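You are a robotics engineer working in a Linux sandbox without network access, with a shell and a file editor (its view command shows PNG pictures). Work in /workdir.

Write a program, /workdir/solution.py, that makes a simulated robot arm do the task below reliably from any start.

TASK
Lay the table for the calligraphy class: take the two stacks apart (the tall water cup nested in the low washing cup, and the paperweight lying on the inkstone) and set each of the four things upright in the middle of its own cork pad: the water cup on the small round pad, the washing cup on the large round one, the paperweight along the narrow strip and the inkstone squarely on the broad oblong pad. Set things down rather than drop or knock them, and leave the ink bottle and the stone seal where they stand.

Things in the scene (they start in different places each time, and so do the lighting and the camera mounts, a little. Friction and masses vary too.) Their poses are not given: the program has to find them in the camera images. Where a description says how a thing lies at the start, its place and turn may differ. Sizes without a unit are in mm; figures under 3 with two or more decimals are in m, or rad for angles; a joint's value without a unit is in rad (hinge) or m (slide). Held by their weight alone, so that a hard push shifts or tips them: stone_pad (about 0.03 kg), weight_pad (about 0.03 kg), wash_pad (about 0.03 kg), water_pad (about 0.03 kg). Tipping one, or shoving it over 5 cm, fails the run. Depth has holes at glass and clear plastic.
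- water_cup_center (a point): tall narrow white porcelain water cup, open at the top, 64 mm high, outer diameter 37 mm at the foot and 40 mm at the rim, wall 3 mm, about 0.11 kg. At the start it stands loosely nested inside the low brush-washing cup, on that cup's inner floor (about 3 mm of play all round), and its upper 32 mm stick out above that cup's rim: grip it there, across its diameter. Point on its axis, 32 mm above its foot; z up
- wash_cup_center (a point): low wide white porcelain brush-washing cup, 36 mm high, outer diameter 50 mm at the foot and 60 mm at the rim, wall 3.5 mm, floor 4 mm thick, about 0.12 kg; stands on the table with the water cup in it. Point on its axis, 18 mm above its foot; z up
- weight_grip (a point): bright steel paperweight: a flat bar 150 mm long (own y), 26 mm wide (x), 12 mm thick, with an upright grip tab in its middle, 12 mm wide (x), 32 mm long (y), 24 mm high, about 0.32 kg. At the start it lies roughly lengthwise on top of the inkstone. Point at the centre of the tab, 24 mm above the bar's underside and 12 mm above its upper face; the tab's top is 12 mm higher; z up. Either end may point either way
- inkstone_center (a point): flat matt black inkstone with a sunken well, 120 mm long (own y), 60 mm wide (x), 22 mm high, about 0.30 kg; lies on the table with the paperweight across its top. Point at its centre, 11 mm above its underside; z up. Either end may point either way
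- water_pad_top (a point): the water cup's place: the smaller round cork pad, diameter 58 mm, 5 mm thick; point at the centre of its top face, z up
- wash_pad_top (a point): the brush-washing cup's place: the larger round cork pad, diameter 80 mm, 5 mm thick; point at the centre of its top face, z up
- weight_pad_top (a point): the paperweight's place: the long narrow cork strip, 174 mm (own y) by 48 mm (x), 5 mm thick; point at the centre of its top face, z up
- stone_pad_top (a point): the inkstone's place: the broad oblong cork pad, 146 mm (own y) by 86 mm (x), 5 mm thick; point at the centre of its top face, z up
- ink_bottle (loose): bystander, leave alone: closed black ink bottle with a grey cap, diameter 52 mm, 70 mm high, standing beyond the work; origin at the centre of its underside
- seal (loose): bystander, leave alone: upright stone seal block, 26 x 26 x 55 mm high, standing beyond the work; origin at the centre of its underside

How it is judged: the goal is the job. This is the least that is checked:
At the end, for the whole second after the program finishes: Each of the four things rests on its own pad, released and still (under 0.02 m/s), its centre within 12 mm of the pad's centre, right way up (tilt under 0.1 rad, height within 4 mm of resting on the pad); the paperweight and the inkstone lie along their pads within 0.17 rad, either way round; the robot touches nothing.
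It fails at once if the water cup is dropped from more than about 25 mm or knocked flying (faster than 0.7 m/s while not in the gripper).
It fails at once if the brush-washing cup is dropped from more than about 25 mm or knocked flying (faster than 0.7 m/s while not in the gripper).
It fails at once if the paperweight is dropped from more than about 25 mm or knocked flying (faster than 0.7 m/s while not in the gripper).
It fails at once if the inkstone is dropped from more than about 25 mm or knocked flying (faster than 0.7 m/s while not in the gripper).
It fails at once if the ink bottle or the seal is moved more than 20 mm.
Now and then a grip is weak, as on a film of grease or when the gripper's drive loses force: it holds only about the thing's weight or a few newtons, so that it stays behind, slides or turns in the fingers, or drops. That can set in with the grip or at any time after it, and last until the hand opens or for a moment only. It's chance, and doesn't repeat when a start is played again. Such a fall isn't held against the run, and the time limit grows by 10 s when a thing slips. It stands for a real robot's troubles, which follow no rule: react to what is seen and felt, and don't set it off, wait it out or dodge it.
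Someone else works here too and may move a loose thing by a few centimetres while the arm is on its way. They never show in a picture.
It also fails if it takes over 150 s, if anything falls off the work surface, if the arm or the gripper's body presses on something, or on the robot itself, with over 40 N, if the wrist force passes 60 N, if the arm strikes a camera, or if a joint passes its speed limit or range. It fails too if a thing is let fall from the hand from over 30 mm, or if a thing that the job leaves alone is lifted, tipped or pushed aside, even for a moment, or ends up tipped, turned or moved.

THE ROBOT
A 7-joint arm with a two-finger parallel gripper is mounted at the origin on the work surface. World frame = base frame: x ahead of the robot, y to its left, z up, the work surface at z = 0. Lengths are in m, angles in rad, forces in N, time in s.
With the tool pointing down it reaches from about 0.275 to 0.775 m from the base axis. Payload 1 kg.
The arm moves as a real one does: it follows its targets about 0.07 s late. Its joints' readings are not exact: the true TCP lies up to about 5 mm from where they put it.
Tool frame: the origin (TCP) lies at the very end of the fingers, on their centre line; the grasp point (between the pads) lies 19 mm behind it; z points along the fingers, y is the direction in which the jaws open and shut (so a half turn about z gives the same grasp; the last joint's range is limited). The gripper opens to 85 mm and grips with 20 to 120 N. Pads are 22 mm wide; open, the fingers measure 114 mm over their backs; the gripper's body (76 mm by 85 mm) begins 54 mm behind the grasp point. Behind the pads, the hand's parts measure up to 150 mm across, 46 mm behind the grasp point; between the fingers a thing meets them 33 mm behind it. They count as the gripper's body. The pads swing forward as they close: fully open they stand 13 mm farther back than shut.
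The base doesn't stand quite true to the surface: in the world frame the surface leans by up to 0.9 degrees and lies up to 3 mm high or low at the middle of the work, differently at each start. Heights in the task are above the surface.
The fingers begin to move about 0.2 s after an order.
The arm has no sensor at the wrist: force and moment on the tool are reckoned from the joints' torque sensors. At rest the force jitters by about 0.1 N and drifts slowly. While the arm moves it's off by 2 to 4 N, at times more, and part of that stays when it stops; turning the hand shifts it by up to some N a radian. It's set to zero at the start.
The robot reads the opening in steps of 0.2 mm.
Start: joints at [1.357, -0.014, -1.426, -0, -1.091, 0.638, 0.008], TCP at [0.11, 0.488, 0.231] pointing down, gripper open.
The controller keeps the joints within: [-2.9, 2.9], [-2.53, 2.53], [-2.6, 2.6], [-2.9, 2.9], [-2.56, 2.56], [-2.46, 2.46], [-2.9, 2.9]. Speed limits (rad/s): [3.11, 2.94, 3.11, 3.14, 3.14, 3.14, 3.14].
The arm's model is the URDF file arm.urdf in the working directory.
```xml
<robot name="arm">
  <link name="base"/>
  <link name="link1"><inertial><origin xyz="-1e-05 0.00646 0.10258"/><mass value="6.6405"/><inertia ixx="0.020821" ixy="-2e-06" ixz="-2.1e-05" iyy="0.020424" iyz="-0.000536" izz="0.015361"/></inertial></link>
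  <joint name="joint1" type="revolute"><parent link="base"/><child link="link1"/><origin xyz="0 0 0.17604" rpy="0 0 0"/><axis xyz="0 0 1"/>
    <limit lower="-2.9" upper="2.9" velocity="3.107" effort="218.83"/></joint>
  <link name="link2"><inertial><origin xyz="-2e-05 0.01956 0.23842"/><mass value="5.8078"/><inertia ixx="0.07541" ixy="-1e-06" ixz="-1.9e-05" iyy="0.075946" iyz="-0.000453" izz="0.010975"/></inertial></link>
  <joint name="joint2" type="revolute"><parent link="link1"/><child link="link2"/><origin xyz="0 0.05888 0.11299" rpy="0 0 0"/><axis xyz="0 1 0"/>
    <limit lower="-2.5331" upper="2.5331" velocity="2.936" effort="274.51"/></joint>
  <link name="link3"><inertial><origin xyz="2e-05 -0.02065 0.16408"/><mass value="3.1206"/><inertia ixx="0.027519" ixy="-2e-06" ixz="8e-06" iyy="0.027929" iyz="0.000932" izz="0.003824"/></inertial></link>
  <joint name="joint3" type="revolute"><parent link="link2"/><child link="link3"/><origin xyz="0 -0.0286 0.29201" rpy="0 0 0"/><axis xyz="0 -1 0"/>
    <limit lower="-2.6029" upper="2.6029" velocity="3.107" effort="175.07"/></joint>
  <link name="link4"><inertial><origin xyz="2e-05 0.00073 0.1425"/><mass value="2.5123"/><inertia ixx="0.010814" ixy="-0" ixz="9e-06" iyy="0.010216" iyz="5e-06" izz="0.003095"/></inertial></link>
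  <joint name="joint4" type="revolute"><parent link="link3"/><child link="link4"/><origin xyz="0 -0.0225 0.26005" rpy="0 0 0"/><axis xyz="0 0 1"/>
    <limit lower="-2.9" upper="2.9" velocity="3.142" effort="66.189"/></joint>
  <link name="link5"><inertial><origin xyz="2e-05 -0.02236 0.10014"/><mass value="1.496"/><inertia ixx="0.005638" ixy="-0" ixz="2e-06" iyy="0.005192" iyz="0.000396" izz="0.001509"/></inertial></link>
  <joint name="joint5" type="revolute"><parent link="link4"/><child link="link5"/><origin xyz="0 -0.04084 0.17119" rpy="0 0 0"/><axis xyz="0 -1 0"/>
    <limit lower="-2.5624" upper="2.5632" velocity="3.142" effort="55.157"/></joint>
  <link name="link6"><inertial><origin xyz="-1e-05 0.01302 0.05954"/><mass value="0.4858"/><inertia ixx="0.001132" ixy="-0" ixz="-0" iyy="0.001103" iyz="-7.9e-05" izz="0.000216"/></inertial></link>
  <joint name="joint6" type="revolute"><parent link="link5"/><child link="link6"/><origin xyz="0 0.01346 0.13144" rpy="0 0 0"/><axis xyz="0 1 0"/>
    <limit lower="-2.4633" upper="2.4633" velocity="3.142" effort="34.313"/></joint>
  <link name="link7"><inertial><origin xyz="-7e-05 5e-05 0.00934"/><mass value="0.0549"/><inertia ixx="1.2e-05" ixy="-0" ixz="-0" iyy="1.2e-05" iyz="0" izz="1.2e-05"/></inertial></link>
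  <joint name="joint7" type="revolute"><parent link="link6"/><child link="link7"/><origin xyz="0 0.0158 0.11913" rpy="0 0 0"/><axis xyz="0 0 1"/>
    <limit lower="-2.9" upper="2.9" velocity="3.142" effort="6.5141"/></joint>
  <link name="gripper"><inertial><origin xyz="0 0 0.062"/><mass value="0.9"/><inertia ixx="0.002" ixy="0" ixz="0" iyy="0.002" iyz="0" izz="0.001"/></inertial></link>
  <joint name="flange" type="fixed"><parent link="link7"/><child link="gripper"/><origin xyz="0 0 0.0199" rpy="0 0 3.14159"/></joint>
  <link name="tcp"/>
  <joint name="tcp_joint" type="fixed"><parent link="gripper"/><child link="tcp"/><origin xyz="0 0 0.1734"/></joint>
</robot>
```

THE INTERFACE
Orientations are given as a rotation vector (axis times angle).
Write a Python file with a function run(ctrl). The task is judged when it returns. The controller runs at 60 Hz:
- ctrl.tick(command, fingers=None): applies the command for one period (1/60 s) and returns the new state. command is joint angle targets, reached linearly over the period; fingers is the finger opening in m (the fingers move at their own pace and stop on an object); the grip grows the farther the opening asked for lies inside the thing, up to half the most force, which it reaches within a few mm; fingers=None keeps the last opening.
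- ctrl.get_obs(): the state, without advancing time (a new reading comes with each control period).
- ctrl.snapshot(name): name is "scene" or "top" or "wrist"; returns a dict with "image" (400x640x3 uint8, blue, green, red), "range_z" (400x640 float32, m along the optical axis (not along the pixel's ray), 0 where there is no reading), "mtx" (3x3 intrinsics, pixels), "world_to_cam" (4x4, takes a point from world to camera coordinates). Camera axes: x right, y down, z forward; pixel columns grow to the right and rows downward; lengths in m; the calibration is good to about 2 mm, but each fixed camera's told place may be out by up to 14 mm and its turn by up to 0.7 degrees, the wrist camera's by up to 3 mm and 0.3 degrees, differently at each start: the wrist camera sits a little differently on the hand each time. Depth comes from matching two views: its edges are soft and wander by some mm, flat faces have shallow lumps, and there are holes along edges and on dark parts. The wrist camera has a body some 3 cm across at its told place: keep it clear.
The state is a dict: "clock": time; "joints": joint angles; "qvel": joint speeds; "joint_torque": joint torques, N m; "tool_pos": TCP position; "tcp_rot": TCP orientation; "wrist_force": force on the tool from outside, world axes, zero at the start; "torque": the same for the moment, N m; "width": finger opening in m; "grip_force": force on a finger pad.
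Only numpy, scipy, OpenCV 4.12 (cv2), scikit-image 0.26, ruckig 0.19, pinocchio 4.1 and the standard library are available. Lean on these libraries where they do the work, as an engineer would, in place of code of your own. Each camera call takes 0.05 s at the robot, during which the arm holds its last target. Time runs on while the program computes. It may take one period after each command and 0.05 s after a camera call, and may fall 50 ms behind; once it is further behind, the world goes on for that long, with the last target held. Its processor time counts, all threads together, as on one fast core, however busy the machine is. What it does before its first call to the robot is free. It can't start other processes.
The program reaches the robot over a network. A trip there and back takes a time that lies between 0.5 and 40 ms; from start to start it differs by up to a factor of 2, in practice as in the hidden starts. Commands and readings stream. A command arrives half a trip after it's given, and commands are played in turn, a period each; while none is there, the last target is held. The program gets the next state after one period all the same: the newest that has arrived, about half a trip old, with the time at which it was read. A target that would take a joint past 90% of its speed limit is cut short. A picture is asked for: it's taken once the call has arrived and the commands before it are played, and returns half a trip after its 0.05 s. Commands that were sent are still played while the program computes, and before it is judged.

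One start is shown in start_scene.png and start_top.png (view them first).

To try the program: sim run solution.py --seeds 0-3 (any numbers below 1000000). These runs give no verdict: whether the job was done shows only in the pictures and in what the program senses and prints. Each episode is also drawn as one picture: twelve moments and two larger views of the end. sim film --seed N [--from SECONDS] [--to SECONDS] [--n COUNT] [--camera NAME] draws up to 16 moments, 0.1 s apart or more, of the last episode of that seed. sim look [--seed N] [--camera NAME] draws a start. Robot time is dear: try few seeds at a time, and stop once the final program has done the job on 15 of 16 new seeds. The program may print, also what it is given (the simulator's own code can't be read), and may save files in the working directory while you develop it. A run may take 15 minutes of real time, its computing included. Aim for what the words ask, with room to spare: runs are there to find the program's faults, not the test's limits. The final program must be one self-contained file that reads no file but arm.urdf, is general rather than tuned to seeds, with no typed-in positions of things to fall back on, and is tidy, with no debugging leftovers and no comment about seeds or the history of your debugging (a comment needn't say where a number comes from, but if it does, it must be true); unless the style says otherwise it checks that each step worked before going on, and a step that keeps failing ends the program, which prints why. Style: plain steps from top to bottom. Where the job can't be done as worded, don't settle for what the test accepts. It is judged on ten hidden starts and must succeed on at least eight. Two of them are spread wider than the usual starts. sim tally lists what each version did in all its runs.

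View /workdir/start_scene.png

View /workdir/start_top.png

```bash
cd /workdir; ls -la; sim --help; sim run --help; sim look --help; nproc; python3 -V
```

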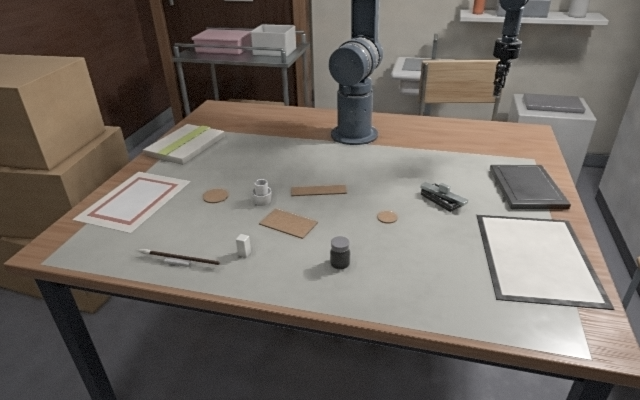

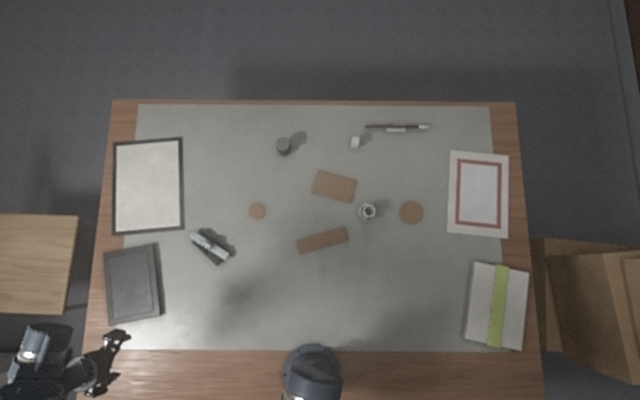

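```text
total 648
drwxr-xr-x  3 agent agent   4096 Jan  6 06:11 .
drwxr-xr-x 23 root  root    4096 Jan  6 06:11 ..
-rw-r--r--  1 agent agent   3490 Jan  1  1970 arm.urdf
drwxr-xr-x  2 agent agent   4096 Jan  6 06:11 pics
-rw-r--r--  1 agent agent 335333 Jan  1  1970 start_scene.png
-rw-r--r--  1 agent agent 311127 Jan  1  1970 start_top.png
usage: sim [-h] {run,look,film,tally} ...

positional arguments:
  {run,look,film,tally}

options:
  -h, --help            show this help message and exit
usage: sim run [-h] [--seeds SEEDS] [--film] program

positional arguments:
  program

options:
  -h, --help     show this help message and exit
  --seeds SEEDS
  --film
usage: sim look [-h] [--seed SEED] [--camera CAMERA]

options:
  -h, --help       show this help message and exit
  --seed SEED
  --camera CAMERA
4
Python 3.13.15
```

```bash
cd /workdir; for s in 1 2 3 4 5 6 7 8; do sim look --seed $s --camera top; done; sim look --seed 1 --camera wrist; sim look --seed 1; ls pics; sim tally
```

```text
picture: /workdir/pics/look_1.png
picture: /workdir/pics/look_2.png
picture: /workdir/pics/look_3.png
picture: /workdir/pics/look_4.png
picture: /workdir/pics/look_5.png
picture: /workdir/pics/look_6.png
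picture: /workdir/pics/look_7.png
picture: /workdir/pics/look_8.png
picture: /workdir/pics/look_9.png
picture: /workdir/pics/look_10.png
look_1.png
look_10.png
look_2.png
look_3.png
look_4.png
look_5.png
look_6.png
look_7.png
look_8.png
look_9.png
no runs yet
```

```bash
cd /workdir; python3 -c "
import cv2,numpy as np
im=[cv2.imread(f'pics/look_{i}.png') for i in range(1,11)]
print([i.shape for i in im])
im=[cv2.resize(i,(640,400)) for i in im]+[np.zeros((400,640,3),np.uint8)]*2
cv2.imwrite('m.png',np.vstack([np.hstack(im[i:i+3]) for i in (0,3,6,9)]))"
```

View /workdir/m.png

```text
[(400, 640, 3), (400, 640, 3), (400, 640, 3), (400, 640, 3), (400, 640, 3), (400, 640, 3), (400, 640, 3), (400, 640, 3), (400, 640, 3), (400, 640, 3)]
```

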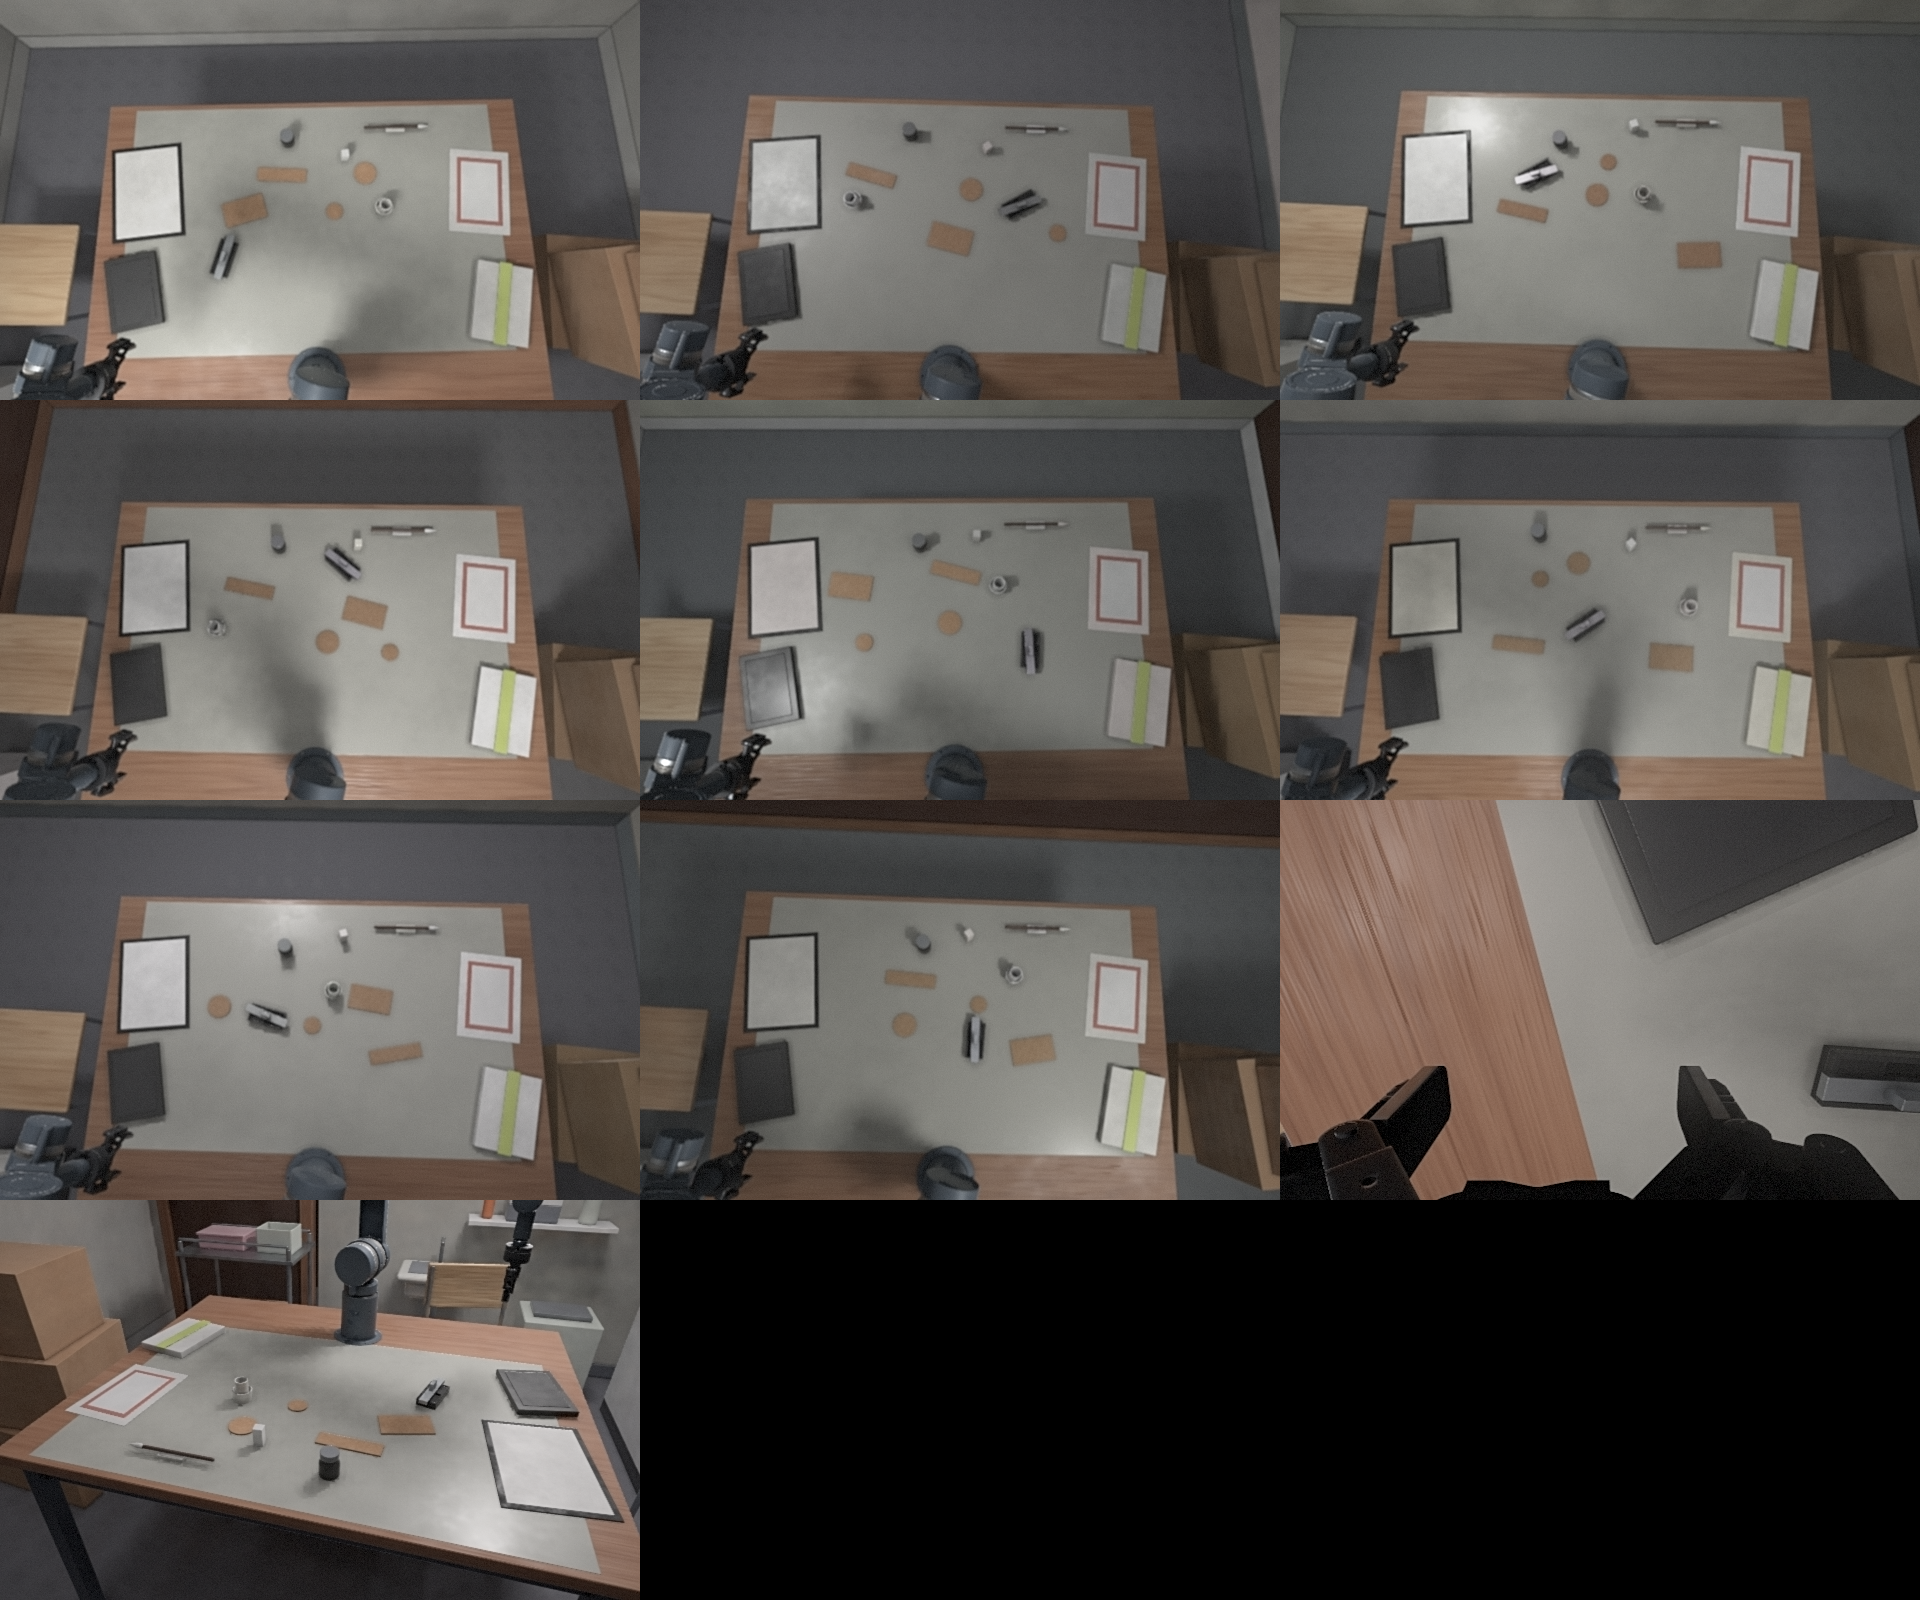

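```bash
cd /workdir; mkdir -p data; cat > collect.py <<'E'
import numpy as np, pinocchio as pin, pickle, time
from scipy.spatial.transform import Rotation as Rot
M=pin.buildModelFromUrdf('arm.urdf');D=M.createData();F=M.getFrameId('tcp')
def fk(q):
    pin.framesForwardKinematics(M,D,q);return D.oMf[F].copy()
def down(yaw):
    return Rot.from_euler('z',yaw).as_matrix()@np.diag([1.,-1,-1])
def ik(p,R,q,ref):
    q=q.copy()
    for i in range(200):
        T=fk(q);e=np.r_[p-T.translation,pin.log3(R@T.rotation.T)]
        J=pin.computeFrameJacobian(M,D,q,F,pin.LOCAL_WORLD_ALIGNED)
        Ji=J.T@np.linalg.inv(J@J.T+1e-5*np.eye(6))
        n=ref-q;n[[0,6]]=0
        d=Ji@e+0.2*(np.eye(7)-Ji@J)@n*(i<150)
        q+=d*min(1,0.2/max(abs(d).max(),1e-9))
    return q
def run(c):
    o=c.get_obs();print(o);q=np.array(o['joints']);ref=q.copy()
    S=[]
    def snap(n):
        s=c.snapshot(n);s['obs']=c.get_obs();s['name']=n;S.append(s);return s
    for n in('top','scene','wrist'): s=snap(n);print(n,s['mtx'],np.linalg.inv(s['world_to_cam']))
    T=fk(q);print(T);print('cam in tool',np.linalg.inv(T.homogeneous)@np.linalg.inv(s['world_to_cam']))
    y0=np.arctan2(T.rotation[1,0],T.rotation[0,0])-q[0];print(y0)
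    for a,r,z in[(.6,.42,.25),(.3,.5,.25),(0,.42,.25),(-.3,.5,.25),(-.6,.42,.25),(-.6,.48,.12),(-.3,.48,.12),(0,.48,.12),(.3,.48,.12),(.6,.48,.12)]:
        g=ik(np.array([r*np.cos(a),r*np.sin(a),z]),down(y0+a),q,ref)
        for t in np.linspace(0,1,80):
            c.tick(q+(g-q)*(10*t**3-15*t**4+6*t**5))
        q=g
        for i in range(20):o=c.tick(q)
        print(o['clock'],np.round(q,2),np.round(o['joints']-q,4),o['tool_pos'],o['wrist_force'])
        snap('wrist')
    L=[]
    for w in(0,.085,.04,.085):
        for i in range(80):o=c.tick(q,w);L.append((o['clock'],o['width'],o['grip_force']))
        snap('wrist')
    print(np.round(L[::4],4).tolist())
    pickle.dump(S,open('data/c_%d.pkl'%(time.time()*1000),'wb'))
E
sim run collect.py --seeds 2-3; ls data
```

```text
seed 2: ran (24.43 s)
  peaks (forces smoothed over 0.04 s; joint_speed as a share of its limit): {'wrist_N': 1.22, 'joint_speed': 0.35}; upsets: ['water_pad was moved 19 mm at 9.8 s']
  printed:
    {'clock': 0.0, 'joints': array([ 1.35660960e+00, -1.37358712e-02, -1.42677023e+00,  5.79256745e-05,
           -1.09149691e+00,  6.38402975e-01,  7.60153852e-03]), 'qvel': array([ 0.0022204 ,  0.00133439,  0.00201939, -0.00310502,  0.00229542,
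            0.0009344 ,  0.00029497]), 'joint_torque': array([ 4.28950286e-02, -3.61598450e+01,  2.89286739e+01, -1.08444860e+00,
            1.85882734e+00,  4.34120376e-02, -8.91999724e-04]), 'tool_pos': array([0.10988897, 0.48742043, 0.2306758 ]), 'tcp_rot': array([ 2.45300139e+00,  1.96146659e+00, -1.69204536e-03]), 'wrist_force': array([0., 0., 0.]), 'torque': array([ 0.00086511,  0.00451332, -0.00245812]), 'grip_force': 0.0, 'width': 0.085478}
    top [[349.40996375   0.         319.52721095]
     [  0.         349.40996375 201.60378823]
     [  0.           0.           1.        ]] [[ 0.01301714 -0.98138905  0.19158833  0.34326236]
     [-0.99979686 -0.01572318 -0.01261069 -0.00908478]
     [ 0.01538837 -0.19138525 -0.98139436  1.21220273]
     [ 0.          0.          0.          1.        ]]
    scene [[462.70741957   0.         319.3391981 ]
     [  0.         462.70741957 196.52325825]
     [  0.           0.           1.        ]] [[-0.28822856  0.52409815 -0.80140216  1.61990369]
     [ 0.95754932  0.15350775 -0.24399726  0.30437583]
     [-0.00485707 -0.83770908 -0.54609515  0.76238574]
     [ 0.          0.          0.          1.        ]]
    wrist [[382.00377123   0.         317.93534745]
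     [  0.         382.00377123 201.28640117]
     [  0.           0.           1.        ]] [[ 9.75456815e-01 -2.11931498e-01 -5.97414607e-02  1.35718132e-01]
     [-2.20190786e-01 -9.38695239e-01 -2.65268292e-01  5.51413761e-01]
     [ 1.39681625e-04  2.71912282e-01 -9.62322031e-01  3.73960719e-01]
     [ 0.00000000e+00  0.00000000e+00  0.00000000e+00  1.00000000e+00]]
      R =
        0.219963     0.975508 -0.000341045
        0.975507    -0.219963  -0.00129878
     -0.00134198 -4.70102e-05    -0.999999
      p = 0.109889  0.48742 0.230676
    
    cam in tool [[-2.33801807e-04 -9.62686040e-01 -2.70620644e-01  6.79151322e-02]
     [ 9.99999955e-01 -2.75515537e-04  1.16152132e-04  1.11136658e-02]
     [-1.86378228e-04 -2.70620605e-01  9.62686062e-01 -1.43376709e-01]
     [ 0.00000000e+00  0.00000000e+00  0.00000000e+00  1.00000000e+00]]
    -0.007589714406599279
    1.8583 [ 0.61 -0.25 -1.59  0.   -1.21  0.59  0.02] [-0.0009 -0.0001  0.0008  0.0001  0.0003  0.0003 -0.0002] [0.34707141 0.23699589 0.2504278 ] [-0.33883249 -2.22985702 -0.74480881]
    3.5917 [ 0.31 -0.02 -1.39  0.   -1.1   0.67  0.02] [-0.0001  0.0001 -0.0003  0.0001 -0.0001 -0.0001  0.0003] [0.47755512 0.14772319 0.24980395] [ 0.54828101 -2.44340373  1.07212284]
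    5.325 [ 0.01 -0.25 -1.59 -0.   -1.21  0.59  0.02] [-0.0002 -0.0001  0.0002  0.0001  0.0001  0.0001 -0.0003] [ 4.20109332e-01 -7.13798477e-05  2.50193664e-01] [-0.74851598 -1.15327347 -0.13169425]
    7.0583 [-0.29 -0.02 -1.39 -0.   -1.1   0.67  0.02] [-0.0002  0.0001 -0.0003  0.0001 -0.0001 -0.0001  0.0003] [ 0.47753181 -0.14781222  0.24981741] [-0.39959764 -1.02347302 -0.8322675 ]
    8.7917 [-0.59 -0.25 -1.59 -0.   -1.21  0.59  0.02] [-0.0002 -0.0001  0.0003  0.0001  0.0001  0.0001 -0.0003] [ 0.34669529 -0.23725681  0.25019347] [ 0.25274804 -2.01163515 -0.56132392]
    10.525 [-0.59 -0.03 -1.67 -0.   -1.04  0.46  0.02] [ 0.      0.0002 -0.      0.0001 -0.      0.      0.0002] [ 0.39615465 -0.27096765  0.11992185] [-1.543157   -1.98507265 -1.60116714]
    12.2583 [-0.29 -0.03 -1.67  0.   -1.04  0.46  0.02] [ 0.      0.0002  0.      0.0001 -0.     -0.      0.    ] [ 0.4585454  -0.14180105  0.11992123] [-1.14096722 -1.90491436  0.67375443]
    13.9917 [ 0.01 -0.03 -1.67  0.   -1.04  0.46  0.02] [ 0.0002  0.0002 -0.      0.0001 -0.     -0.      0.    ] [4.79963381e-01 1.38564480e-04 1.19919654e-01] [ 1.04347598 -0.61177128 -1.34655317]
    15.725 [ 0.31 -0.03 -1.67  0.   -1.04  0.46  0.02] [ 0.0002  0.0002 -0.      0.0001 -0.      0.     -0.0002] [0.45848924 0.14195249 0.11991251] [ 0.53839418 -0.75180687  0.8042251 ]
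    17.4583 [ 0.61 -0.03 -1.67  0.   -1.04  0.46  0.02] [ 0.0002  0.0002  0.      0.0001  0.0004  0.     -0.0002] [0.39619984 0.27121166 0.11994143] [-0.80706302 -1.31977787 -1.28965249]
    [[17.5417, 0.0855, 0.0], [17.6083, 0.0855, 0.0], [17.675, 0.0855, 0.0], [17.7417, 0.0855, 0.0], [17.8083, 0.0777, 0.0], [17.875, 0.0686, 0.0], [17.9417, 0.0591, 0.0], [18.0083, 0.0491, 0.0], [18.075, 0.0387, 0.0], [18.1417, 0.0283, 0.0], [18.2083, 0.0175, 0.0], [18.275, 0.0071, 0.0], [18.3417, 0.0002, 0.0], [18.4083, 0.0, 0.0], [18.475, 0.0, 0.0], [18.5417, 0.0, 0.0], [18.6083, 0.0, 0.0], [18.675, 0.0, 0.0], [18.7417, 0.0, 0.0], [18.8083, 0.0, 0.0], [18.9417, 0.0, 0.0], [19.0083, 0.0, 0.0], [19.075, 0.0, 0.0], [19.1417, 0.0, 0.0], [19.2083, 0.0084, 0.0], [19.275, 0.0183, 0.0], [19.3417, 0.0283, 0.0], [19.4083, 0.0382, 0.0], [19.475, 0.0482, 0.0], [19.5417, 0.058, 0.0], [19.6083, 0.0676, 0.0], [19.675, 0.0768, 0.0], [19.7417, 0.0845, 0.0], [19.8083, 0.085, 0.0], [19.875, 0.085, 0.0], [19.9417, 0.085, 0.0], [20.0083, 0.085, 0.0], [20.075, 0.085, 0.0], [20.1417, 0.085, 0.0], [20.2083, 0.085, 0.0], [20.3417, 0.085, 0.0], [20.4083, 0.085, 0.0], [20.475, 0.085, 0.0], [20.5417, 0.085, 0.0], [20.6083, 0.0773, 0.0], [20.675, 0.0681, 0.0], [20.7417, 0.0586, 0.0], [20.8083, 0.0487, 0.0], [20.875, 0.0404, 0.0], [20.9417, 0.04, 0.0], [21.0083, 0.04, 0.0], [21.075, 0.04, 0.0], [21.1417, 0.04, 0.0], [21.2083, 0.04, 0.0], [21.275, 0.04, 0.0], [21.3417, 0.04, 0.0], [21.4083, 0.04, 0.0], [21.475, 0.04, 0.0], [21.5417, 0.04, 0.0], [21.6083, 0.04, 0.0], [21.7417, 0.04, 0.0], [21.8083, 0.04, 0.0], [21.875, 0.04, 0.0], [21.9417, 0.04, 0.0], [22.0083, 0.0483, 0.0], [22.075, 0.0581, 0.0], [22.1417, 0.0676, 0.0], [22.2083, 0.0768, 0.0], [22.275, 0.0845, 0.0], [22.3417, 0.085, 0.0], [22.4083, 0.085, 0.0], [22.475, 0.085, 0.0], [22.5417, 0.085, 0.0], [22.6083, 0.085, 0.0], [22.675, 0.085, 0.0], [22.7417, 0.085, 0.0], [22.8083, 0.085, 0.0], [22.875, 0.085, 0.0], [22.9417, 0.085, 0.0], [23.0083, 0.085, 0.0]]
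seed 3: ran (24.52 s, 0.12 s of it while the program computed)
  peaks (forces smoothed over 0.04 s; joint_speed as a share of its limit): {'wrist_N': 1.22, 'joint_speed': 0.35}; upsets: ['water_pad was moved 25 mm at 11.6 s']
  printed:
    {'clock': 0.0, 'joints': array([ 1.35659675e+00, -1.37388819e-02, -1.42677589e+00,  5.35409854e-05,
           -1.09148095e+00,  6.38395134e-01,  7.60350180e-03]), 'qvel': array([ 0.0005153 ,  0.00206227, -0.0005729 , -0.00197363, -0.00021309,
           -0.00230334,  0.00038811]), 'joint_torque': array([ 4.15117066e-01, -3.60025918e+01,  2.89293096e+01, -1.02282011e+00,
            1.87379094e+00,  3.98939971e-02,  6.42217116e-03]), 'tool_pos': array([0.10989861, 0.48742576, 0.23067575]), 'tcp_rot': array([ 2.45302441e+00,  1.96145381e+00, -1.66198848e-03]), 'wrist_force': array([0., 0., 0.]), 'torque': array([-0.00228618, -0.0031782 , -0.00486002]), 'grip_force': 0.0, 'width': 0.085478}
    top [[349.40996375   0.         319.52721095]
     [  0.         349.40996375 201.60378823]
     [  0.           0.           1.        ]] [[ 0.02350948 -0.98511121  0.1703033   0.34055083]
     [-0.99970511 -0.02212892  0.01000044 -0.017988  ]
     [-0.00608292 -0.17048819 -0.98534094  1.20707307]
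     [ 0.          0.          0.          1.        ]]
    scene [[462.70741957   0.         319.3391981 ]
     [  0.         462.70741957 196.52325825]
     [  0.           0.           1.        ]] [[-0.28616977  0.535178   -0.79479014  1.61233593]
     [ 0.95813128  0.15155619 -0.24293038  0.29534115]
     [-0.00955563 -0.83103263 -0.55614159  0.77353627]
     [ 0.          0.          0.          1.        ]]
    wrist [[382.00377123   0.         317.93534745]
     [  0.         382.00377123 201.28640117]
     [  0.           0.           1.        ]] [[ 9.75455325e-01 -2.11938882e-01 -5.97395977e-02  1.35717361e-01]
     [-2.20197386e-01 -9.38694089e-01 -2.65266883e-01  5.51412607e-01]
     [ 1.43159438e-04  2.71910497e-01 -9.62322535e-01  3.73961128e-01]
     [ 0.00000000e+00  0.00000000e+00  0.00000000e+00  1.00000000e+00]]
      R =
        0.219978     0.975505 -0.000332336
        0.975504    -0.219978  -0.00127902
      -0.0013208 -4.28382e-05    -0.999999
      p = 0.109899 0.487426 0.230676
    
    cam in tool [[-2.25054944e-04 -9.62680812e-01 -2.70639250e-01  6.79097252e-02]
     [ 9.99999957e-01 -2.66913945e-04  1.17861686e-04  1.11044778e-02]
     [-1.85700574e-04 -2.70639212e-01  9.62680831e-01 -1.43375679e-01]
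     [ 0.00000000e+00  0.00000000e+00  0.00000000e+00  1.00000000e+00]]
    -0.007592373416898779
    1.85 [ 0.61 -0.25 -1.59  0.   -1.21  0.59  0.02] [-0.001  -0.0001  0.0007  0.      0.0003  0.0003 -0.0002] [0.34706941 0.23698025 0.25040413] [-0.55184263 -2.98915269 -2.07067557]
    3.5833 [ 0.31 -0.02 -1.39  0.   -1.1   0.67  0.02] [-0.0001  0.     -0.0003  0.0001 -0.0001 -0.0001  0.0002] [0.4775498  0.14771957 0.2498068 ] [-0.44822522 -3.01602118 -1.98103749]
    5.3167 [ 0.01 -0.25 -1.59 -0.   -1.21  0.59  0.02] [-0.0002 -0.0001  0.0003  0.0001  0.0001  0.0001 -0.0003] [ 4.20111879e-01 -6.73297234e-05  2.50196013e-01] [-0.56668341 -1.9001348  -3.55447086]
    7.05 [-0.29 -0.02 -1.39  0.   -1.1   0.67  0.02] [-0.0002  0.0001 -0.0003  0.0001 -0.0001 -0.0001  0.0003] [ 0.47752894 -0.14781921  0.2498149 ] [-1.04873657 -1.77950113 -0.60748183]
    8.7833 [-0.59 -0.25 -1.59 -0.   -1.21  0.59  0.02] [-0.0002 -0.0001  0.0003  0.0001  0.0001  0.0001 -0.0003] [ 0.34669671 -0.23726212  0.25019169] [-0.8976138  -2.44778162 -2.88453562]
    10.5167 [-0.59 -0.03 -1.67 -0.   -1.04  0.46  0.02] [ 0.      0.0002  0.      0.0001 -0.      0.      0.0002] [ 0.39616035 -0.27096641  0.11992618] [-1.18903505 -3.2293197  -2.13858533]
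    12.2417 [-0.29 -0.03 -1.67 -0.   -1.04  0.46  0.02] [ 0.      0.0002 -0.      0.0001 -0.      0.      0.    ] [ 0.4585395  -0.14179573  0.11992154] [ 0.21784492 -1.87863598 -3.26496763]
    13.975 [ 0.01 -0.03 -1.67 -0.   -1.04  0.46  0.02] [ 0.0002  0.0002 -0.      0.0001 -0.     -0.      0.    ] [4.79960126e-01 1.28429804e-04 1.19918318e-01] [ 1.04528827 -1.45576293 -2.83618327]
    15.7083 [ 0.31 -0.03 -1.67 -0.   -1.04  0.46  0.02] [ 0.0002  0.0002  0.      0.0001 -0.      0.     -0.0002] [0.45848428 0.14195106 0.11991966] [ 0.55515047 -2.56229456 -1.99451468]
    17.4417 [ 0.61 -0.03 -1.67  0.   -1.04  0.46  0.02] [ 0.0002  0.0002 -0.      0.0001  0.0004  0.     -0.0002] [0.39620585 0.27121383 0.1199481 ] [ 1.54968579 -1.12075351 -0.80078441]
    [[17.525, 0.0855, 0.0], [17.5917, 0.0855, 0.0], [17.6583, 0.0855, 0.0], [17.725, 0.0855, 0.0], [17.7917, 0.0777, 0.0], [17.8583, 0.0686, 0.0], [17.925, 0.0591, 0.0], [17.9917, 0.0491, 0.0], [18.0583, 0.0387, 0.0], [18.125, 0.0283, 0.0], [18.1917, 0.0175, 0.0], [18.2583, 0.0071, 0.0], [18.325, 0.0002, 0.0], [18.3917, 0.0, 0.0], [18.4583, 0.0, 0.0], [18.525, 0.0, 0.0], [18.5917, 0.0, 0.0], [18.6583, 0.0, 0.0], [18.725, 0.0, 0.0], [18.7917, 0.0, 0.0], [18.925, 0.0, 0.0], [18.9917, 0.0, 0.0], [19.0583, 0.0, 0.0], [19.125, 0.0, 0.0], [19.1917, 0.0084, 0.0], [19.2583, 0.0183, 0.0], [19.325, 0.0283, 0.0], [19.3917, 0.0382, 0.0], [19.4583, 0.0482, 0.0], [19.525, 0.058, 0.0], [19.5917, 0.0676, 0.0], [19.6583, 0.0768, 0.0], [19.725, 0.0845, 0.0], [19.7917, 0.085, 0.0], [19.8583, 0.085, 0.0], [19.925, 0.085, 0.0], [19.9917, 0.085, 0.0], [20.0583, 0.085, 0.0], [20.125, 0.085, 0.0], [20.1917, 0.085, 0.0], [20.3167, 0.085, 0.0], [20.3833, 0.085, 0.0], [20.45, 0.085, 0.0], [20.5167, 0.085, 0.0], [20.5833, 0.0773, 0.0], [20.65, 0.0681, 0.0], [20.7167, 0.0586, 0.0], [20.7833, 0.0487, 0.0], [20.85, 0.0404, 0.0], [20.9167, 0.04, 0.0], [20.9833, 0.04, 0.0], [21.05, 0.04, 0.0], [21.1167, 0.04, 0.0], [21.1833, 0.04, 0.0], [21.25, 0.04, 0.0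], [21.3167, 0.04, 0.0], [21.3833, 0.04, 0.0], [21.45, 0.04, 0.0], [21.5167, 0.04, 0.0], [21.5833, 0.04, 0.0], [21.7167, 0.04, 0.0], [21.7833, 0.04, 0.0], [21.85, 0.04, 0.0], [21.9167, 0.04, 0.0], [21.9833, 0.0483, 0.0], [22.05, 0.0581, 0.0], [22.1167, 0.0676, 0.0], [22.1833, 0.0768, 0.0], [22.25, 0.0845, 0.0], [22.3167, 0.085, 0.0], [22.3833, 0.085, 0.0], [22.45, 0.085, 0.0], [22.5167, 0.085, 0.0], [22.5833, 0.085, 0.0], [22.65, 0.085, 0.0], [22.7167, 0.085, 0.0], [22.7833, 0.085, 0.0], [22.85, 0.085, 0.0], [22.9167, 0.085, 0.0], [22.9833, 0.085, 0.0]]
seed 2 drawn, picture: /workdir/pics/film_2_2.png
seed 3 drawn, picture: /workdir/pics/film_2_3.png
2 run
c_1799216030743.pkl
c_1799216031313.pkl
```

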